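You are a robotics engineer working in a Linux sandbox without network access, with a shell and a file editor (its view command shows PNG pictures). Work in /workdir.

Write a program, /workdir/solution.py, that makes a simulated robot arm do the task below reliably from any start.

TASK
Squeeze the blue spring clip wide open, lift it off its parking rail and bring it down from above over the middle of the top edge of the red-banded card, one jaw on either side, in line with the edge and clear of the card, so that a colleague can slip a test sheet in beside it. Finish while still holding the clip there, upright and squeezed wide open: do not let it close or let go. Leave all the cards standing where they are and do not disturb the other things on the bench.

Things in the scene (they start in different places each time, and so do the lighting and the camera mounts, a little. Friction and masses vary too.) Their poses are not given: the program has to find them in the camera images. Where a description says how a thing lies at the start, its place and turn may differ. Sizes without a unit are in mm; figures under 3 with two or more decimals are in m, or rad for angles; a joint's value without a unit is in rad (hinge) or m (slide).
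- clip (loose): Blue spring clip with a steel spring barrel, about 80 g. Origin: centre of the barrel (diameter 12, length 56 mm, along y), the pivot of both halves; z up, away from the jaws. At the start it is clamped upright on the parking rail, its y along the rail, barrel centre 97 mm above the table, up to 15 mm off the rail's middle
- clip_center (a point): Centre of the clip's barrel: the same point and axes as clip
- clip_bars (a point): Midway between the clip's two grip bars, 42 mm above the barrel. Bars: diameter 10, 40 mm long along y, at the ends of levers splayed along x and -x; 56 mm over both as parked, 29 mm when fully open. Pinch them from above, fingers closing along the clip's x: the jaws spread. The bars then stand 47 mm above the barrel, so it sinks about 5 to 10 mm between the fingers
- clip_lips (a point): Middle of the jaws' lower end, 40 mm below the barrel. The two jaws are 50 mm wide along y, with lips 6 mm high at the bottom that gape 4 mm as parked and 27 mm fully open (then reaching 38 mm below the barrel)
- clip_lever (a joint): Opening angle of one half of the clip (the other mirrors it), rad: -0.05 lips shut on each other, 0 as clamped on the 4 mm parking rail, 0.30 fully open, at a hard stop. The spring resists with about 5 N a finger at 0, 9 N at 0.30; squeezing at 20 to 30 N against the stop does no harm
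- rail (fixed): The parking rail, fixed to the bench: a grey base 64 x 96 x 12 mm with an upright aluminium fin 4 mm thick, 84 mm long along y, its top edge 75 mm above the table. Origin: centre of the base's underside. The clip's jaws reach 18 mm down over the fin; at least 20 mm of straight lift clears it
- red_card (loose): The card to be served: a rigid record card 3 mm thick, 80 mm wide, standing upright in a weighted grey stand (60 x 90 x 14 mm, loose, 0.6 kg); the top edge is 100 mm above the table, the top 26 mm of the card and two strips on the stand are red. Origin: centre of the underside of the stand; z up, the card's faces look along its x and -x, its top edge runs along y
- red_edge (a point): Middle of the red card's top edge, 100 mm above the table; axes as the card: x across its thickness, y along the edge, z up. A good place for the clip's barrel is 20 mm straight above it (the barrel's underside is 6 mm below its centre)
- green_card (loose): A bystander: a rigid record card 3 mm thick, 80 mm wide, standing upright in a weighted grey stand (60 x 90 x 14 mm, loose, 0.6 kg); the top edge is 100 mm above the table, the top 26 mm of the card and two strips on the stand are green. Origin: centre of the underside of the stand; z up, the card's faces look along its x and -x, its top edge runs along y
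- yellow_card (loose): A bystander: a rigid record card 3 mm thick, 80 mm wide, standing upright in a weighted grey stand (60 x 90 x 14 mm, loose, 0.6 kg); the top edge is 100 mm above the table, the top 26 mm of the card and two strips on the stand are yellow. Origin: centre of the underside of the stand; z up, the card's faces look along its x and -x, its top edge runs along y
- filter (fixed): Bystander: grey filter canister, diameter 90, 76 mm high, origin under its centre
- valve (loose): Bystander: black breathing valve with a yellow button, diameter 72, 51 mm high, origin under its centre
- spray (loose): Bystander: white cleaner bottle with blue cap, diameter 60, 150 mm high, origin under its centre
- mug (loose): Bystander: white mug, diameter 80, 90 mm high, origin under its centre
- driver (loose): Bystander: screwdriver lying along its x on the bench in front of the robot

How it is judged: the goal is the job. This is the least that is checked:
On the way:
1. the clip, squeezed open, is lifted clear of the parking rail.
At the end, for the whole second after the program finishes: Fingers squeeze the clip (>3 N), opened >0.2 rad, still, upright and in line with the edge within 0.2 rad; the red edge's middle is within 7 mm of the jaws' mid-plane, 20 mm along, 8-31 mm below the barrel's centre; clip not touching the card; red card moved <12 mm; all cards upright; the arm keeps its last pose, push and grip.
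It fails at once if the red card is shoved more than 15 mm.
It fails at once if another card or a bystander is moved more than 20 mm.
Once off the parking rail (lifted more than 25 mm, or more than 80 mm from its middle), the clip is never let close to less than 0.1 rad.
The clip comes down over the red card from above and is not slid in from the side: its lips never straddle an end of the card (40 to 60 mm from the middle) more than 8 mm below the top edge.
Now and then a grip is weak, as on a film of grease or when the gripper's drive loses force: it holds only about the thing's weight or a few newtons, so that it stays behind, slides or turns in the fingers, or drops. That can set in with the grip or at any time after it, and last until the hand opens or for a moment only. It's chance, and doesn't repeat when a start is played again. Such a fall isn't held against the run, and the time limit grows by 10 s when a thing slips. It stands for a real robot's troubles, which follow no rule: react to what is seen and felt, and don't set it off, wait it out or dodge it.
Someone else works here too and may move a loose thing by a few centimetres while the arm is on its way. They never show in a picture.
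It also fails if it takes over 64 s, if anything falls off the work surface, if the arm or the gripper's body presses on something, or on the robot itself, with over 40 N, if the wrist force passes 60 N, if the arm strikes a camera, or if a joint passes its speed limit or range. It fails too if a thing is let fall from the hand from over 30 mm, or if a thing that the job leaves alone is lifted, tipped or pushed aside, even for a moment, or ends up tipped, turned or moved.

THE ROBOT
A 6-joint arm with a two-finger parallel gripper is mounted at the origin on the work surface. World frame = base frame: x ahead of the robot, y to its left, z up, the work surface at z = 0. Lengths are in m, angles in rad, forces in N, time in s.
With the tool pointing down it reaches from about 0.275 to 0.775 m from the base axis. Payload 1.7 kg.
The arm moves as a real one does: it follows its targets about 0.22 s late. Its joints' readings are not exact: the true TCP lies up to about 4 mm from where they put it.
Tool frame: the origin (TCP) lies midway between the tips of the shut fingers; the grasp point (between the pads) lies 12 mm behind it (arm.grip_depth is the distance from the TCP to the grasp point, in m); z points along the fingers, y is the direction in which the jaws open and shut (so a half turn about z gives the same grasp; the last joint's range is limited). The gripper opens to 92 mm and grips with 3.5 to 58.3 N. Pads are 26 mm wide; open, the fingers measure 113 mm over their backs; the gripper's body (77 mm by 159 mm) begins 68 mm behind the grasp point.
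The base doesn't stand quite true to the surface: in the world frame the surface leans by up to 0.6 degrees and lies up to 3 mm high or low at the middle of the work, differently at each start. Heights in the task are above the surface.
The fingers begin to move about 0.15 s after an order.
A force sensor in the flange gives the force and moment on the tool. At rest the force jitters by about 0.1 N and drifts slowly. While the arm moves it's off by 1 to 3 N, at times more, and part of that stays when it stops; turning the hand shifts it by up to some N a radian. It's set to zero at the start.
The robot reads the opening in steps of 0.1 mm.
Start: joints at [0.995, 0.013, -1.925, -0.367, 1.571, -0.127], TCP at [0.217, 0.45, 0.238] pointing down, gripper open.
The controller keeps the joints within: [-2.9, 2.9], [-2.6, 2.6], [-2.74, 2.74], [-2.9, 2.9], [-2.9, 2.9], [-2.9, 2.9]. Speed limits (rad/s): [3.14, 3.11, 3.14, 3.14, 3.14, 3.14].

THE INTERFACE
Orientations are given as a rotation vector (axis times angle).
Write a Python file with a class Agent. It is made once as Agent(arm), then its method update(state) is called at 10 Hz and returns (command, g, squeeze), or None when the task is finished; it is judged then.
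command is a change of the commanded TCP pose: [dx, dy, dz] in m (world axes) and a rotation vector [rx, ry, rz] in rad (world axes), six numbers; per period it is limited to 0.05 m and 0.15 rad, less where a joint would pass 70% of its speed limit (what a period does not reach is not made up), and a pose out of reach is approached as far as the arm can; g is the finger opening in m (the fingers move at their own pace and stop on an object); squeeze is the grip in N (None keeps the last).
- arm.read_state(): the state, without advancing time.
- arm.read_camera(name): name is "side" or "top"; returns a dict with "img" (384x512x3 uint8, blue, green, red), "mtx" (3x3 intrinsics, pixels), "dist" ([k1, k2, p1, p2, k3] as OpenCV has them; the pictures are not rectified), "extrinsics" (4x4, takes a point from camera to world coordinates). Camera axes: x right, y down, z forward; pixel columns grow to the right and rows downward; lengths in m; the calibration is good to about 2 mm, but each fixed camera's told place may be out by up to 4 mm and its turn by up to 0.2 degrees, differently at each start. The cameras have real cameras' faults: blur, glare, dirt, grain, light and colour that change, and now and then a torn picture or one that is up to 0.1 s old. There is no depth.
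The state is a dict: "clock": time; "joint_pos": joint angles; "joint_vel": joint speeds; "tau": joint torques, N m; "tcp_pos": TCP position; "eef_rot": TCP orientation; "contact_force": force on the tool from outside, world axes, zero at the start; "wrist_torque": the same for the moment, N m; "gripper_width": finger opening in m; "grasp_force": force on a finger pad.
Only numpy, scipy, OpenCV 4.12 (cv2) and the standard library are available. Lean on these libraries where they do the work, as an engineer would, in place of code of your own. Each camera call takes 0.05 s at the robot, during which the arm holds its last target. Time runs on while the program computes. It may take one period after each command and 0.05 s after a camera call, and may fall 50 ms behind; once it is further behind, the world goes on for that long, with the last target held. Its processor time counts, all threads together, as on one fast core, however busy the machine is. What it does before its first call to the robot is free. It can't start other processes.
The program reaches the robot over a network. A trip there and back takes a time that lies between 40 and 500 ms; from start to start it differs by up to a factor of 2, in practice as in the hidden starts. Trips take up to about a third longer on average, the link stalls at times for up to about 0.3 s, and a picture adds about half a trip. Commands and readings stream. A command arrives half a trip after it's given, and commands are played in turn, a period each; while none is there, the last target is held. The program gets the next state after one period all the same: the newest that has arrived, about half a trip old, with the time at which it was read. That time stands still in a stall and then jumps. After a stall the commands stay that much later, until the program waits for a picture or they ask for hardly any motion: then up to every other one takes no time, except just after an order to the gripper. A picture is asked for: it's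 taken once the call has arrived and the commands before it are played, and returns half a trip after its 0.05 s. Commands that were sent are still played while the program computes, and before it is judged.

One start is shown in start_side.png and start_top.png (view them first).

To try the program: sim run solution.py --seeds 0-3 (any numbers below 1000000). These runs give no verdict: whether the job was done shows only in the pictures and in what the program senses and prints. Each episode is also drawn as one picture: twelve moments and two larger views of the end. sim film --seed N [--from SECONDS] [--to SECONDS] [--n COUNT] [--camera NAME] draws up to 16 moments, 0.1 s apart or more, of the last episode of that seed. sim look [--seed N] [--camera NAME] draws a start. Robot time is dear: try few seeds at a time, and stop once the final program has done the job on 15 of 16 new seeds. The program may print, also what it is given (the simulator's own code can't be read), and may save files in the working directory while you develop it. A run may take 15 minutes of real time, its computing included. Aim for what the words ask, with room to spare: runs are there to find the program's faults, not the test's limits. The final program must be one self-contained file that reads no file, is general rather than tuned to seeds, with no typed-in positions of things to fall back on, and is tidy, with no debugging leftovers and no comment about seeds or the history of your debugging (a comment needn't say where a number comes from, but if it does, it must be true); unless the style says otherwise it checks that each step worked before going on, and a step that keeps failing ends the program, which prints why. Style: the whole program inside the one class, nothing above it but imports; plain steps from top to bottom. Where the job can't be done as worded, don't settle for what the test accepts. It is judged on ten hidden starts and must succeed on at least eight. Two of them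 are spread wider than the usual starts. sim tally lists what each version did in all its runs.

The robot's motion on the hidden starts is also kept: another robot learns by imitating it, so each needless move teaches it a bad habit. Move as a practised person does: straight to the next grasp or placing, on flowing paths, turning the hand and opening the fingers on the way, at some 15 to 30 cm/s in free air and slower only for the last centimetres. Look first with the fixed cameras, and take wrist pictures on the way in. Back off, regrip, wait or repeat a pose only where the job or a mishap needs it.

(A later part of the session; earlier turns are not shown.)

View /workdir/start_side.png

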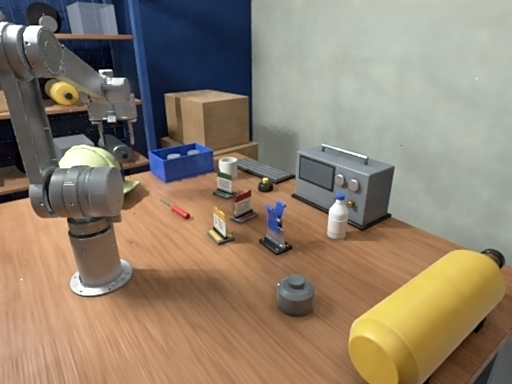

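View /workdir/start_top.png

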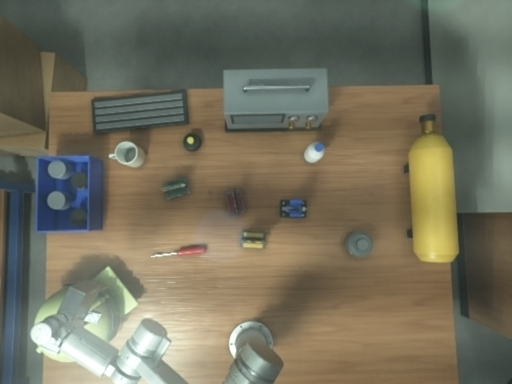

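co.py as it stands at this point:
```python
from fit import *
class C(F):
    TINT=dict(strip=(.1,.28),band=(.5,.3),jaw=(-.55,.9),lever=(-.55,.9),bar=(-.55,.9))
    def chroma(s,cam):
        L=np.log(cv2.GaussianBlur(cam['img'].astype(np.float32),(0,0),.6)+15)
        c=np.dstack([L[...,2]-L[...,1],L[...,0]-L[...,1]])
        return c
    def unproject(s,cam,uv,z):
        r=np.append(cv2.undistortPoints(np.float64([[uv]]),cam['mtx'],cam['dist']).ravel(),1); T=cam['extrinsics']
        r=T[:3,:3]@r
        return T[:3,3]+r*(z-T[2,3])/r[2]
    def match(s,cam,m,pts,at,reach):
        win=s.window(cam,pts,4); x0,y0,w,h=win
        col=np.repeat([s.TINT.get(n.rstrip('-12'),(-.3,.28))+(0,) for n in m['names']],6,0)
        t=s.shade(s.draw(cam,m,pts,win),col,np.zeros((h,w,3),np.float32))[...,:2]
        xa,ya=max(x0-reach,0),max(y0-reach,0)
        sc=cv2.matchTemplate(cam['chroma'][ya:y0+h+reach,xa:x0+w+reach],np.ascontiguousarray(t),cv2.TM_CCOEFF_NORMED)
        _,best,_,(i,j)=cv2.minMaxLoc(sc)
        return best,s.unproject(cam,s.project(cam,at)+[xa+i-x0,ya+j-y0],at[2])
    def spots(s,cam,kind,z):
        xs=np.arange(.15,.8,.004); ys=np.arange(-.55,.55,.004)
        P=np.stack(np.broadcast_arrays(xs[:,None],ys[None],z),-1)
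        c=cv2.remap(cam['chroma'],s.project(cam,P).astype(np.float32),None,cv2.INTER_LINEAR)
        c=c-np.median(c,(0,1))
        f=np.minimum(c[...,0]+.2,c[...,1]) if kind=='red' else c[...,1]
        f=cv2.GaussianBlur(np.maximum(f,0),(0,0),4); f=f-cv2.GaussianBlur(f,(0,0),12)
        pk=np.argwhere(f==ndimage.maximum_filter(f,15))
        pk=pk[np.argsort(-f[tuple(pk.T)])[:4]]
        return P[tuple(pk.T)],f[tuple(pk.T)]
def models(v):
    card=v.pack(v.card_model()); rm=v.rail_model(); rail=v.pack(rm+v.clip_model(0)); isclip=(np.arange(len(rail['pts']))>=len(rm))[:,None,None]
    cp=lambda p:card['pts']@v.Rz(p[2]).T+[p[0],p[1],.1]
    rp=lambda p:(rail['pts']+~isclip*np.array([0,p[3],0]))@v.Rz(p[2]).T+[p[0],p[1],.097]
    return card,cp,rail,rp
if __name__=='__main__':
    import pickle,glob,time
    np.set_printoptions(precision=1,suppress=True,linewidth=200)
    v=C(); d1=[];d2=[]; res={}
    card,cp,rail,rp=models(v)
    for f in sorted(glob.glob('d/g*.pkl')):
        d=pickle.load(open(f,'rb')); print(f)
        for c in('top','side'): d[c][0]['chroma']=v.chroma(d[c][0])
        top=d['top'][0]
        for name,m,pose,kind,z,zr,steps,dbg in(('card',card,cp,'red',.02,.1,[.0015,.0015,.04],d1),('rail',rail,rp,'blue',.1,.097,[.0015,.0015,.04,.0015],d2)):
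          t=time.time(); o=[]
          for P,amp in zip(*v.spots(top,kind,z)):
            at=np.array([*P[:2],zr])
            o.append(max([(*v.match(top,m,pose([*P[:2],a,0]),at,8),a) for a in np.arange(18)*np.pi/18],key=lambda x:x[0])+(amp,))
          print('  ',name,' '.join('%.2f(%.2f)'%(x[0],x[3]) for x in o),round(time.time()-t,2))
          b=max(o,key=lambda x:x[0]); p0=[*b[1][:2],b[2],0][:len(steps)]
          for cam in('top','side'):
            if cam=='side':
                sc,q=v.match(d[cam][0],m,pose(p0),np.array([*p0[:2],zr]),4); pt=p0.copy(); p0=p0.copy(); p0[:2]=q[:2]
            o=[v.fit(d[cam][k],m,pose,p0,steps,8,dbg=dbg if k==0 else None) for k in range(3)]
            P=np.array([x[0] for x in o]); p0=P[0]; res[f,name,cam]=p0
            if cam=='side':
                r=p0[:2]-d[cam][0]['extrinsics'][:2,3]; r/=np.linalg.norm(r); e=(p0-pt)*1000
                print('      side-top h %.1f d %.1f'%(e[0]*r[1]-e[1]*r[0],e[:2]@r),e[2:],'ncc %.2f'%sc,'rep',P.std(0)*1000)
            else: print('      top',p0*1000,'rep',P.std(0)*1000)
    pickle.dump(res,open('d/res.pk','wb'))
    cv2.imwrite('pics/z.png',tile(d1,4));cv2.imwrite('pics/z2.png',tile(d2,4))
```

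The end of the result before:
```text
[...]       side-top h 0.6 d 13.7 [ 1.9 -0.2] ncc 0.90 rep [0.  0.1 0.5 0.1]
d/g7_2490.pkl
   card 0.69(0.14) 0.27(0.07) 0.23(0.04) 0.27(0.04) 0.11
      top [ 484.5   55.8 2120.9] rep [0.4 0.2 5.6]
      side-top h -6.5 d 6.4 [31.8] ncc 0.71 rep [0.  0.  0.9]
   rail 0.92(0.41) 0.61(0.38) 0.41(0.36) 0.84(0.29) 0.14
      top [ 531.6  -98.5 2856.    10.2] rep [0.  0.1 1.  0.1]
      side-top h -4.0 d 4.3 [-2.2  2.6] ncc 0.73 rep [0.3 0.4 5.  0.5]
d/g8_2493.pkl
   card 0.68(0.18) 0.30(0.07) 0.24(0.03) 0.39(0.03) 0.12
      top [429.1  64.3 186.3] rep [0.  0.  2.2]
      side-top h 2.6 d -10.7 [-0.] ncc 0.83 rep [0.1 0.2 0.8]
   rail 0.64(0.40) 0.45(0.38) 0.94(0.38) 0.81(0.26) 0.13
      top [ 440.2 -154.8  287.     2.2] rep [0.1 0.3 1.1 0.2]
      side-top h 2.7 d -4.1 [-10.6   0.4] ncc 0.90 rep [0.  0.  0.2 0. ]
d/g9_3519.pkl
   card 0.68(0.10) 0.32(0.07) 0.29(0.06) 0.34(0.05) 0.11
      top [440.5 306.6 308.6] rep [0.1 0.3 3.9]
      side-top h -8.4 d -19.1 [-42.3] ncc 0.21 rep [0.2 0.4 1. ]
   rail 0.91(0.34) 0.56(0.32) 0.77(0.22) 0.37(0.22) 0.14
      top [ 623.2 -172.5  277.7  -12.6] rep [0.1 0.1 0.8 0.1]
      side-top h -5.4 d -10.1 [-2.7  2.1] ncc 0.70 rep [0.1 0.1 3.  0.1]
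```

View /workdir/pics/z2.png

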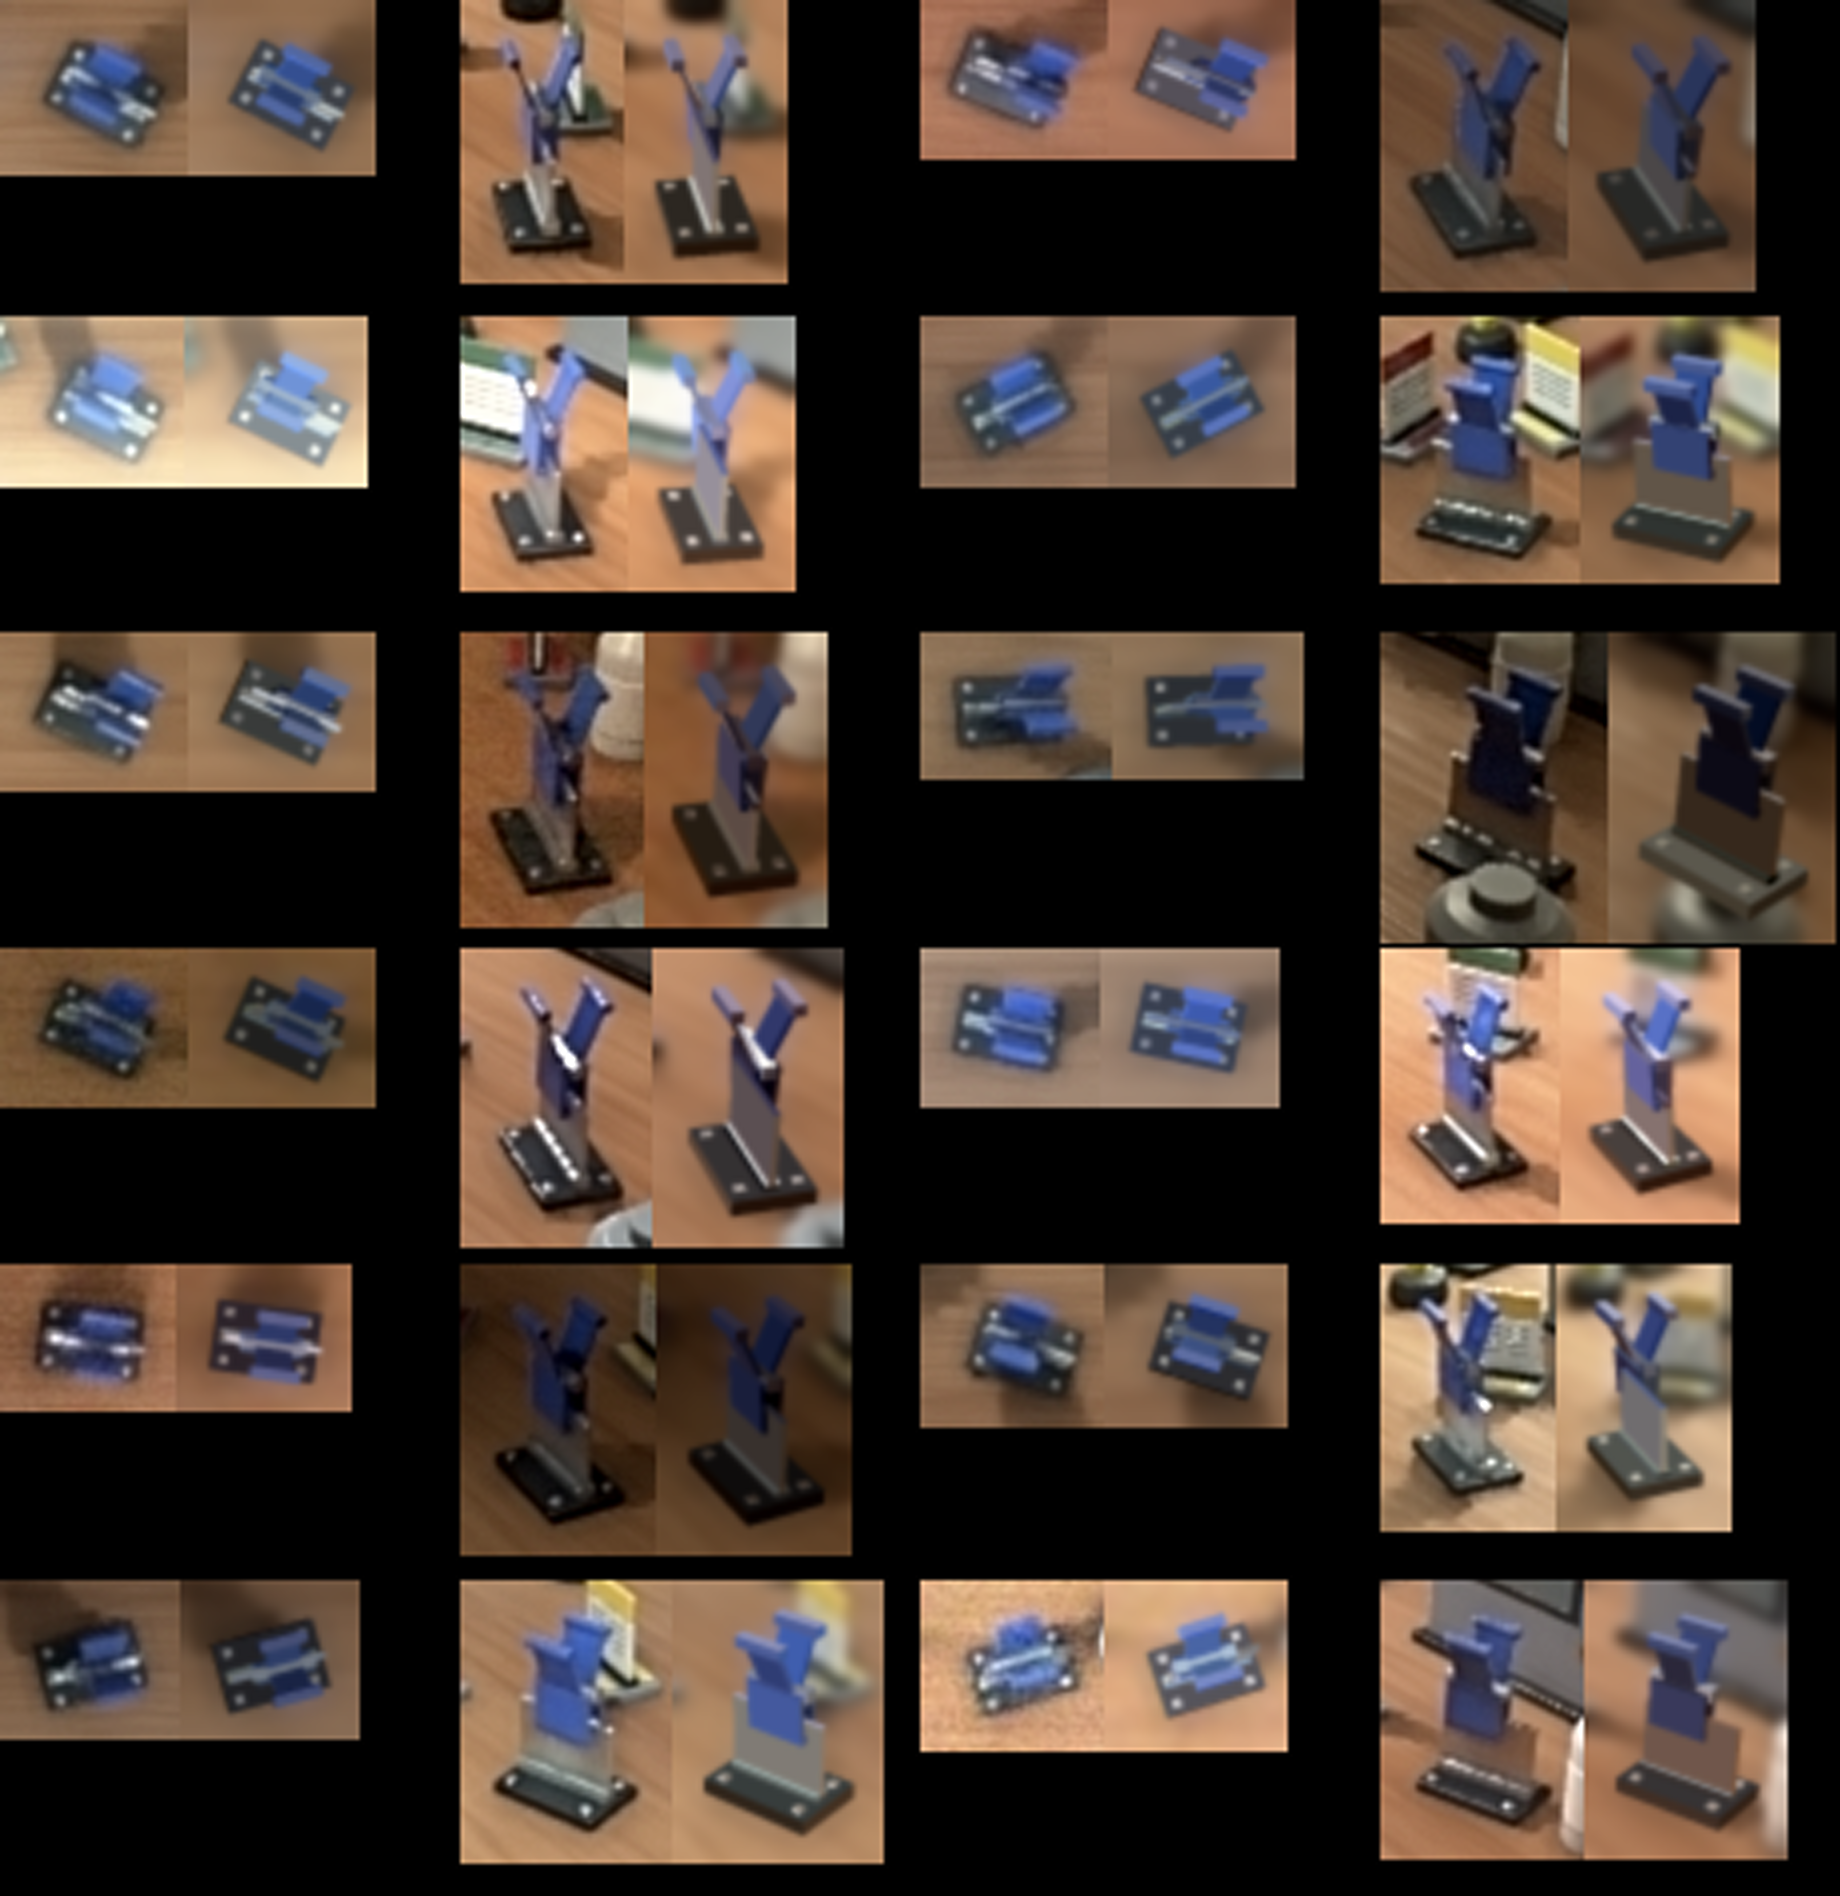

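```bash
cd /workdir; python - <<'E'
import re
src=''
for f in('vis.py','fit.py','co.py'):
    t=open(f).read().split("if __name__")[0]; src+=re.sub(r'from (vis|fit) import \*\n','',t)
src+='''
import pickle,os
class Agent(C):
    def __init__(s,arm):
        s.arm=arm; s.card,s.cp,s.rail,s.rp=models(s); s.log=[]; s.pics={}; s.gen=s.run()
    def update(s,st):
        s.st=st; s.log.append(st); return next(s.gen,None)
    def snap(s,n):
        for c in('top','side'):
            k=s.arm.read_camera(c); s.pics[n,c]=dict(k,state=s.arm.read_state())
    def find(s,top,m,pose,kind,z,zr,steps):
        o=[]
        for P,amp in zip(*s.spots(top,kind,z)):
            at=np.array([*P[:2],zr])
            o.append(max([(*s.match(top,m,pose([*P[:2],a,0]),at,8),a) for a in np.arange(18)*np.pi/18],key=lambda x:x[0]))
        b=max(o,key=lambda x:x[0]); return s.fit(top,m,pose,[*b[1][:2],b[2],0][:len(steps)],steps,8)[0]
    def move(s,p,yaw,T):
        a=s.p.copy(); y0=s.yaw; n=int(np.ceil(T*10))
        for i in range(1,n+1):
            u=i/n; u=u*u*(3-2*u); q=a+(np.array(p)-a)*u; y=y0+(yaw-y0)*u
            c=[*(q-s.p),0,0,y-s.yaw]; s.p=q; s.yaw=y; yield c,s.g,s.f
    def wait(s,n):
        for i in range(n): yield [0]*6,s.g,s.f
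    def run(s):
        s.snap('start'); top=s.pics['start','top']; top['chroma']=s.chroma(top)
        c=s.find(top,s.card,s.cp,'red',.02,.1,[.0015,.0015,.04]); r=s.find(top,s.rail,s.rp,'blue',.1,.097,[.0015,.0015,.04,.0015])
        s.p=s.st['tcp_pos'].copy(); R=Rotation.from_rotvec(s.st['eef_rot']).as_matrix(); s.yaw=np.arctan2(R[1,1],R[0,1]); s.g=.08; s.f=25
        w=lambda a,b:b+(a-b+np.pi/2)%np.pi-np.pi/2
        y=w(r[2],-.9); print(r,c)
        yield from s.move([*r[:2],.18],y,3.5); yield from s.wait(5); s.snap('over')
        yield from s.move([*r[:2],.122],y,1); yield from s.wait(5); s.snap('down')
        s.g=0.0; yield from s.wait(15); s.snap('grip')
        yield from s.move([*r[:2],.2],y,1); yield from s.wait(5); s.snap('lift')
        y2=w(c[2],y)
        yield from s.move([*c[:2],.2],y2,2); yield from s.wait(5); s.snap('hover')
        yield from s.move([*c[:2],.152],y2,1.5); yield from s.wait(5); s.snap('end')
        print(s.st['tcp_pos']-s.p,s.st['gripper_width'],s.st['grasp_force'],s.st['joint_pos'],y2)
        pickle.dump(dict(pics=s.pics,log=s.log,c=c,r=r),open('/workdir/d/m_%d_%d.pkl'%(r[0]*1000,c[0]*1000),'wb'))
'''
open('exp1.py','w').write(src)
E
sim run exp1.py --seeds 0-3; ls d pics
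```

```text
seed 0: ran (19.97 s, 0.23 s of it while the program computed)
  peaks (forces smoothed over 0.04 s; joint_speed as a share of its limit): {'wrist_N': 1.61, 'joint_speed': 0.42}
  printed:
    [ 0.47988486 -0.1469206   2.65543581  0.01097284] [0.57838211 0.17446385 1.46037819]
    [0.00014087 0.00023191 0.00110826] 0.027783 24.992469549179077 [ 0.18836098  0.44684217 -1.6859558  -0.56192597  1.5709655   0.2988139 ] -1.6812144661423871
seed 1: ran (20.47 s, 0.23 s of it while the program computed)
  peaks (forces smoothed over 0.04 s; joint_speed as a share of its limit): {'wrist_N': 1.45, 'joint_speed': 0.33}
  printed:
    [ 0.48719217 -0.0910812   0.4620212   0.00296327] [0.53938154 0.08279799 1.87969706]
    [-0.01996906  0.14298166  0.00114077] 0.027783 24.89438779768534 [ 0.33242299  0.35078727 -1.82945608 -0.60848818  1.48442984 -2.88771521] 1.8796970583695263
seed 2: ran (21.52 s, 0.23 s of it while the program computed)
  peaks (forces smoothed over 0.04 s; joint_speed as a share of its limit): {'wrist_N': 1.56, 'joint_speed': 0.28}
  printed:
    [ 0.51715784 -0.28032535  2.72961025  0.00554272] [ 0.55806067 -0.06628592  2.90535975]
    [9.88648456e-05 2.10412699e-04 1.83531335e-03] 0.027636 24.995115995407104 [-0.23058419  0.33115283 -1.85168113 -0.61169467  1.57079009 -1.56511274] -0.23623290653864748
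seed 3: ran (21.31 s, 0.21 s of it while the program computed)
  peaks (forces smoothed over 0.04 s; joint_speed as a share of its limit): {'wrist_N': 1.61, 'joint_speed': 0.37}
  printed:
    [ 5.37813786e-01 -3.54028355e-01  4.00069800e-02  2.32177698e-04] [0.44639629 0.02992638 0.91778934]
    [0.00014271 0.00022978 0.00121592] 0.02793 24.758992879651487 [-7.43546049e-02  1.94011494e-03 -2.25220212e+00 -6.83297112e-01
      1.57081630e+00 -2.56294696e+00] 0.9177893357137168
seed 0 drawn, picture: /workdir/pics/film_16_0.png
seed 1 drawn, picture: /workdir/pics/film_16_1.png
seed 2 drawn, picture: /workdir/pics/film_16_2.png
seed 3 drawn, picture: /workdir/pics/film_16_3.png
4 run
d:
g0_867.pkl
g10_3613.pkl
g11_3718.pkl
g1_1258.pkl
g2_1259.pkl
g3_1257.pkl
g4_1255.pkl
g5_2382.pkl
g6_2487.pkl
g7_2490.pkl
g8_2493.pkl
g9_3519.pkl
m_479_578.pkl
m_487_539.pkl
m_517_558.pkl
m_537_446.pkl
res.pk

pics:
all_side.png
all_top.png
film_16_0.png
film_16_1.png
film_16_2.png
film_16_3.png
look_1.png
z.png
z2.png
```

View /workdir/pics/film_16_0.png

```bash
cd /workdir; cat > v2.py <<'E'
from co import *
import pickle,glob
np.set_printoptions(precision=2,suppress=True,linewidth=200)
v=C(); rows=[];tops=[]
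for f in sorted(glob.glob('d/m_*.pkl')):
    d=pickle.load(open(f,'rb')); row=[]
    for n in('over','down','grip','lift','hover','end'):
        c=d['pics'][n,'side']; u,w=v.project(c,c['state']['tcp_pos']).astype(int)
        row.append(c['img'][w-40:w+50,u-32:u+32])
    rows.append(np.hstack(row)); tops.append(np.hstack([d['pics'][n,'top']['img'][60:330,110:430] for n in('over','lift','hover','end')]))
    L=d['log']; i=next(i for i,s in enumerate(L) if s['gripper_width']<.075)
    print(f)
    for s in L[i-2:i+12]+L[i+22:i+30:2]: print('%.2f w %.1f f %.1f'%(s['clock'],s['gripper_width']*1000,s['grasp_force']),s['contact_force'],s['wrist_torque']*100,s['tcp_pos']*1000)
cv2.imwrite('pics/z.png',cv2.resize(np.vstack(rows),None,fx=5,fy=5,interpolation=cv2.INTER_CUBIC)); cv2.imwrite('pics/z2.png',np.vstack(tops))
E
python v2.py
```

View /workdir/pics/z.png

View /workdir/pics/z2.png

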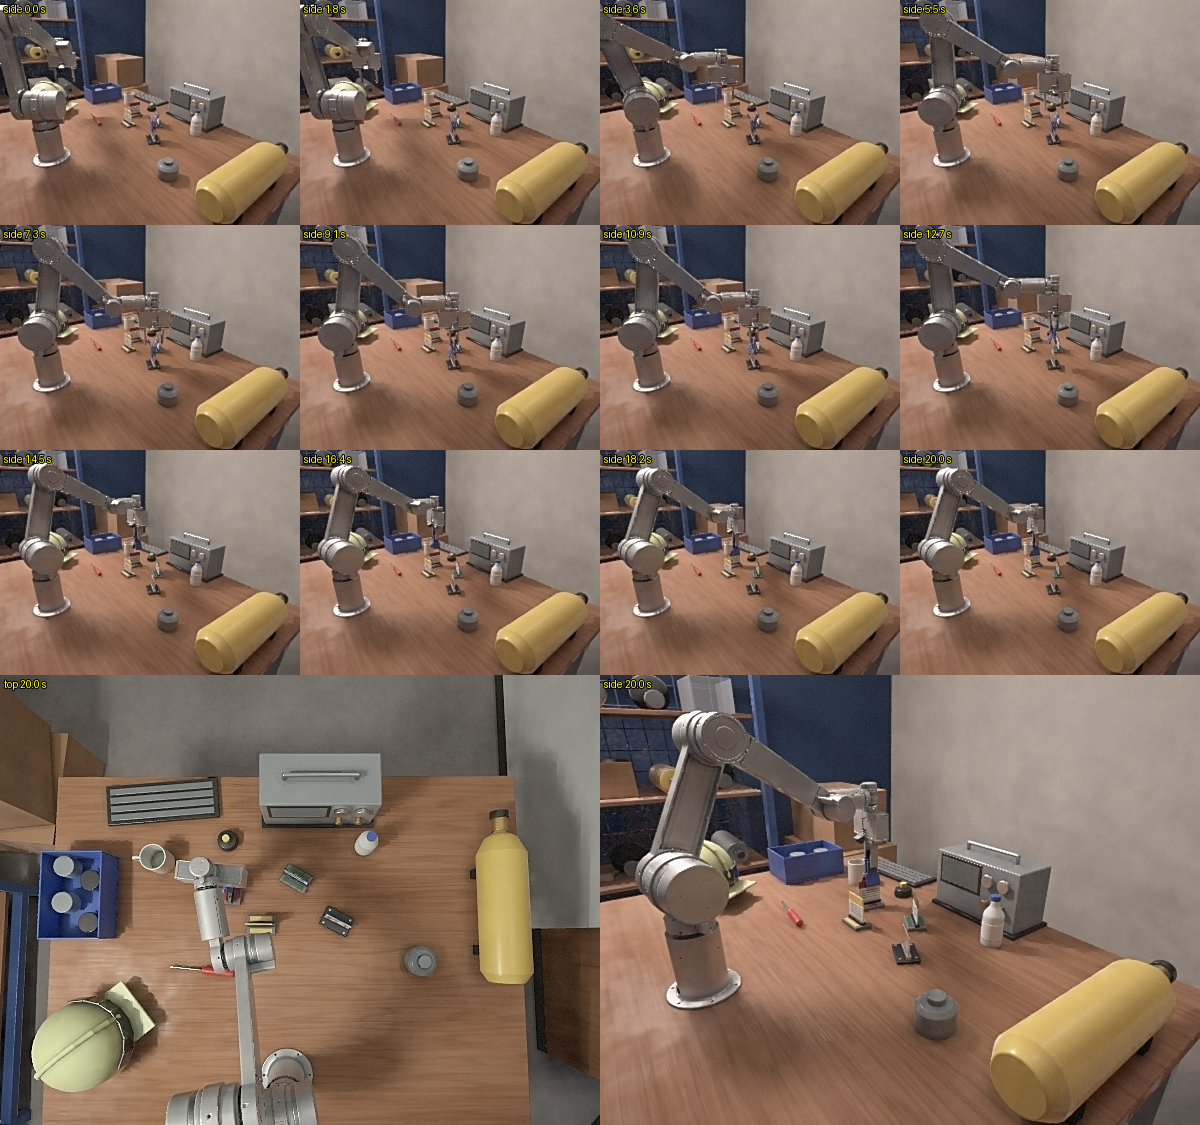

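```text
d/m_479_578.pkl
8.22 w 80.0 f 0.0 [ 0.68  0.35 -0.08] [ 1.03 -4.17 -0.42] [ 480.01 -146.73  122.5 ]
8.31 w 78.1 f 0.0 [ 0.69  0.35 -0.09] [ 0.54 -4.77 -1.31] [ 480.   -146.74  122.5 ]
8.42 w 55.3 f 3.2 [1.09 0.23 0.06] [ -3.54 -13.62  -3.64] [ 480.   -146.72  122.49]
8.51 w 31.6 f 8.9 [ 0.82  0.63 -1.16] [ 2.27 -3.4  -1.34] [ 479.89 -146.68  122.37]
8.62 w 27.8 f 25.0 [ 0.58  0.09 -1.07] [ 1.45 -3.11 -1.4 ] [ 479.84 -146.66  122.32]
8.72 w 27.8 f 25.0 [ 0.75  0.26 -0.99] [ 3.49 -3.87 -2.02] [ 479.85 -146.65  122.31]
8.82 w 27.8 f 25.0 [ 0.5   0.42 -1.25] [-0.14 -2.55 -1.33] [ 479.85 -146.65  122.32]
8.92 w 27.8 f 25.0 [ 0.62  0.27 -1.08] [ 0.56 -2.9  -0.42] [ 479.84 -146.67  122.32]
9.02 w 27.8 f 25.0 [ 0.75  0.38 -1.  ] [ 0.83 -4.6  -0.57] [ 479.85 -146.66  122.33]
9.12 w 27.8 f 25.0 [ 0.69  0.19 -1.2 ] [ 0.64 -2.39 -0.79] [ 479.87 -146.67  122.34]
9.22 w 27.8 f 25.0 [ 0.67  0.15 -0.93] [ 1.01 -2.7  -0.12] [ 479.86 -146.67  122.33]
9.32 w 27.8 f 25.0 [ 0.71  0.28 -1.18] [ 1.15 -4.12 -0.88] [ 479.84 -146.66  122.32]
9.42 w 27.8 f 25.0 [ 0.74  0.32 -1.17] [ 0.95 -1.59 -0.5 ] [ 479.85 -146.66  122.33]
10.29 w 27.8 f 25.0 [ 0.7   0.07 -1.03] [ 0.38 -3.46 -0.88] [ 479.83 -146.65  122.3 ]
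11.39 w 27.8 f 25.0 [ 0.12  0.06 -1.21] [ 1.72 -2.7  -0.52] [ 480.46 -146.91  187.58]
11.59 w 27.8 f 25.0 [ 0.08  0.6  -0.79] [ 1.83 -3.24  0.2 ] [ 480.3  -146.88  197.57]
12.56 w 27.8 f 25.0 [ 0.42  0.26 -1.58] [ 0.13 -2.89 -1.45] [ 479.99 -146.72  200.47]
12.77 w 27.8 f 25.0 [ 0.58  0.18 -1.5 ] [ 1.25 -1.53  0.43] [ 479.99 -146.71  200.47]
d/m_487_539.pkl
8.46 w 80.0 f 0.0 [2.31 4.46 0.84] [ 3.69 -0.04 -5.25] [487.34 -90.9  122.52]
8.57 w 79.7 f 0.0 [2.24 4.47 0.7 ] [ 4.21  0.74 -3.84] [487.32 -90.9  122.51]
8.67 w 61.4 f 0.0 [2.26 4.63 0.81] [ 3.56  0.1  -4.3 ] [487.32 -90.9  122.49]
8.76 w 38.2 f 8.0 [ 2.44  4.71 -0.25] [ 3.17  0.91 -7.48] [487.26 -90.89 122.43]
8.86 w 27.8 f 24.9 [ 2.15  4.63 -0.08] [ 4.83  0.35 -5.82] [487.19 -90.85 122.37]
8.97 w 27.8 f 24.9 [2.33 4.68 0.09] [ 4.77  0.66 -4.72] [487.19 -90.87 122.37]
9.06 w 27.8 f 24.9 [ 2.12  4.7  -0.06] [ 4.6   0.87 -4.6 ] [487.18 -90.86 122.36]
9.16 w 27.8 f 24.9 [2.32 4.7  0.02] [ 4.92 -0.02 -5.25] [487.18 -90.87 122.36]
9.27 w 27.8 f 24.9 [2.46 4.83 0.01] [ 3.94  0.08 -5.  ] [487.19 -90.83 122.36]
9.36 w 27.8 f 24.9 [ 2.24  4.66 -0.11] [ 3.82 -0.23 -5.8 ] [487.2  -90.86 122.38]
9.46 w 27.8 f 24.9 [ 2.37  4.65 -0.3 ] [ 2.47  0.22 -6.18] [487.18 -90.85 122.35]
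9.57 w 27.8 f 24.9 [2.38 4.56 0.01] [ 4.24  1.7  -6.73] [487.2  -90.86 122.39]
9.66 w 27.8 f 24.9 [2.01 4.61 0.16] [ 4.47 -0.61 -4.58] [487.18 -90.85 122.36]
10.61 w 27.8 f 24.9 [2.31 4.81 0.02] [ 4.25 -0.83 -6.27] [487.18 -90.86 122.36]
11.71 w 27.8 f 24.9 [ 2.34  3.75 -1.32] [ 2.11 -0.71 -5.04] [487.8  -91.05 186.22]
11.90 w 27.8 f 24.9 [ 2.49  4.84 -0.29] [ 2.37 -0.11 -5.35] [487.69 -91.   196.97]
12.95 w 27.8 f 24.9 [ 2.08  4.78 -0.07] [ 4.77  0.26 -4.5 ] [487.32 -90.89 200.49]
13.15 w 27.8 f 24.9 [ 2.08  4.54 -0.41] [ 3.7   0.38 -4.74] [487.33 -90.89 200.5 ]
d/m_517_558.pkl
8.86 w 80.0 f 0.0 [ 0.09 -0.41  0.15] [-0.79 -0.58 -0.13] [ 517.29 -280.13  122.51]
8.94 w 80.0 f 0.0 [ 0.07 -0.43  0.15] [ 0.96  0.41 -0.67] [ 517.29 -280.14  122.51]
9.06 w 72.6 f 0.0 [ 0.08 -0.44  0.2 ] [-0.3  -1.15  0.19] [ 517.29 -280.13  122.5 ]
9.16 w 49.0 f 6.4 [ 0.33 -0.7  -1.27] [ 0.49 -1.66  0.99] [ 517.27 -280.12  122.47]
9.26 w 27.6 f 24.9 [ 0.18 -0.59 -1.05] [0.46 2.79 0.09] [ 517.18 -280.07  122.36]
9.35 w 27.6 f 25.0 [ 0.26 -0.46 -1.  ] [ 0.78  0.04 -1.29] [ 517.15 -280.04  122.32]
9.46 w 27.6 f 25.0 [ 0.11 -0.41 -0.57] [ 0.9  -0.22  0.05] [ 517.16 -280.06  122.35]
9.55 w 27.6 f 25.0 [-0.04 -0.46 -0.79] [-1.41 -0.87 -0.89] [ 517.15 -280.06  122.33]
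9.64 w 27.6 f 25.0 [ 0.17 -0.6  -0.58] [ 1.3   1.44 -1.61] [ 517.18 -280.05  122.35]
9.76 w 27.6 f 25.0 [-0.08 -0.7  -0.75] [-0.38 -1.94 -1.23] [ 517.18 -280.05  122.36]
9.86 w 27.6 f 25.0 [ 0.13 -0.65 -0.88] [ 1.3  -1.04  0.04] [ 517.16 -280.05  122.34]
9.96 w 27.6 f 25.0 [ 0.02 -0.61 -0.96] [ 1.   -1.81 -0.51] [ 517.17 -280.04  122.34]
10.06 w 27.6 f 25.0 [ 0.09 -0.7  -0.77] [ 0.22 -0.22 -1.12] [ 517.15 -280.06  122.33]
11.14 w 27.6 f 25.0 [ 0.21 -0.76 -0.99] [ 1.14 -1.36 -0.82] [ 517.18 -280.05  122.35]
12.25 w 27.6 f 25.0 [ 0.93 -0.54 -1.37] [-0.48 -0.96 -0.76] [ 517.7  -280.43  182.92]
12.43 w 27.6 f 25.0 [-0.08 -0.38 -0.94] [ 1.7   0.42 -0.07] [ 517.64 -280.38  195.14]
13.67 w 27.6 f 25.0 [-0.08 -0.62 -0.96] [ 0.66 -0.51 -1.73] [ 517.3  -280.14  200.51]
13.87 w 27.6 f 25.0 [ 0.02 -0.56 -1.03] [ 1.99 -0.28 -0.24] [ 517.29 -280.15  200.5 ]
d/m_537_446.pkl
8.81 w 80.0 f 0.0 [-0.57 -0.24 -0.8 ] [-2.16  2.37  1.06] [ 537.94 -353.85  122.53]
8.91 w 80.0 f 0.0 [-0.82 -0.01 -0.73] [ 0.02  2.2  -0.69] [ 537.94 -353.84  122.5 ]
9.00 w 72.6 f 0.0 [-0.46 -0.07 -0.74] [0.04 1.18 2.12] [ 537.94 -353.83  122.5 ]
9.12 w 44.7 f 7.1 [-0.53 -0.19 -1.7 ] [-0.77 -0.32  0.42] [ 537.92 -353.81  122.47]
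9.21 w 27.9 f 24.8 [-1.01 -0.21 -1.32] [0.09 1.4  0.8 ] [ 537.83 -353.74  122.33]
9.30 w 27.9 f 24.8 [-1.07  0.06 -1.32] [-0.81  1.54  0.46] [ 537.83 -353.74  122.33]
9.42 w 27.9 f 24.8 [-1.14 -0.08 -1.49] [-0.57  3.15  1.16] [ 537.83 -353.73  122.32]
9.51 w 27.9 f 24.8 [-1.    0.06 -1.48] [-1.25  1.73  0.58] [ 537.83 -353.72  122.31]
9.60 w 27.9 f 24.8 [-1.19 -0.21 -1.38] [0.93 1.07 0.78] [ 537.83 -353.74  122.33]
9.71 w 27.9 f 24.8 [-1.08 -0.21 -1.4 ] [0.2  1.36 1.05] [ 537.81 -353.75  122.32]
9.81 w 27.9 f 24.8 [-1.12 -0.25 -1.52] [-0.5   1.15  0.31] [ 537.83 -353.75  122.34]
9.92 w 27.9 f 24.8 [-1.02 -0.12 -1.41] [-0.75  2.23  1.41] [ 537.82 -353.76  122.34]
10.01 w 27.9 f 24.8 [-1.   -0.25 -1.42] [-0.36  2.45 -0.27] [ 537.84 -353.73  122.34]
11.07 w 27.9 f 24.8 [-1.02 -0.08 -1.57] [-0.11  1.22  1.47] [ 537.82 -353.75  122.32]
12.18 w 27.9 f 24.8 [-0.47 -0.13 -0.7 ] [2.01 0.32 0.74] [ 538.27 -354.09  182.33]
12.38 w 27.9 f 24.8 [-1.28  0.28 -1.12] [-0.4   2.32  0.07] [ 538.27 -354.1   195.8 ]
13.54 w 27.9 f 24.8 [-1.14  0.44 -2.33] [0.49 2.17 0.29] [ 537.95 -353.83  200.51]
13.73 w 27.9 f 24.8 [-1.1   0.37 -2.03] [-0.44 -0.07 -0.05] [ 537.94 -353.83  200.51]
```

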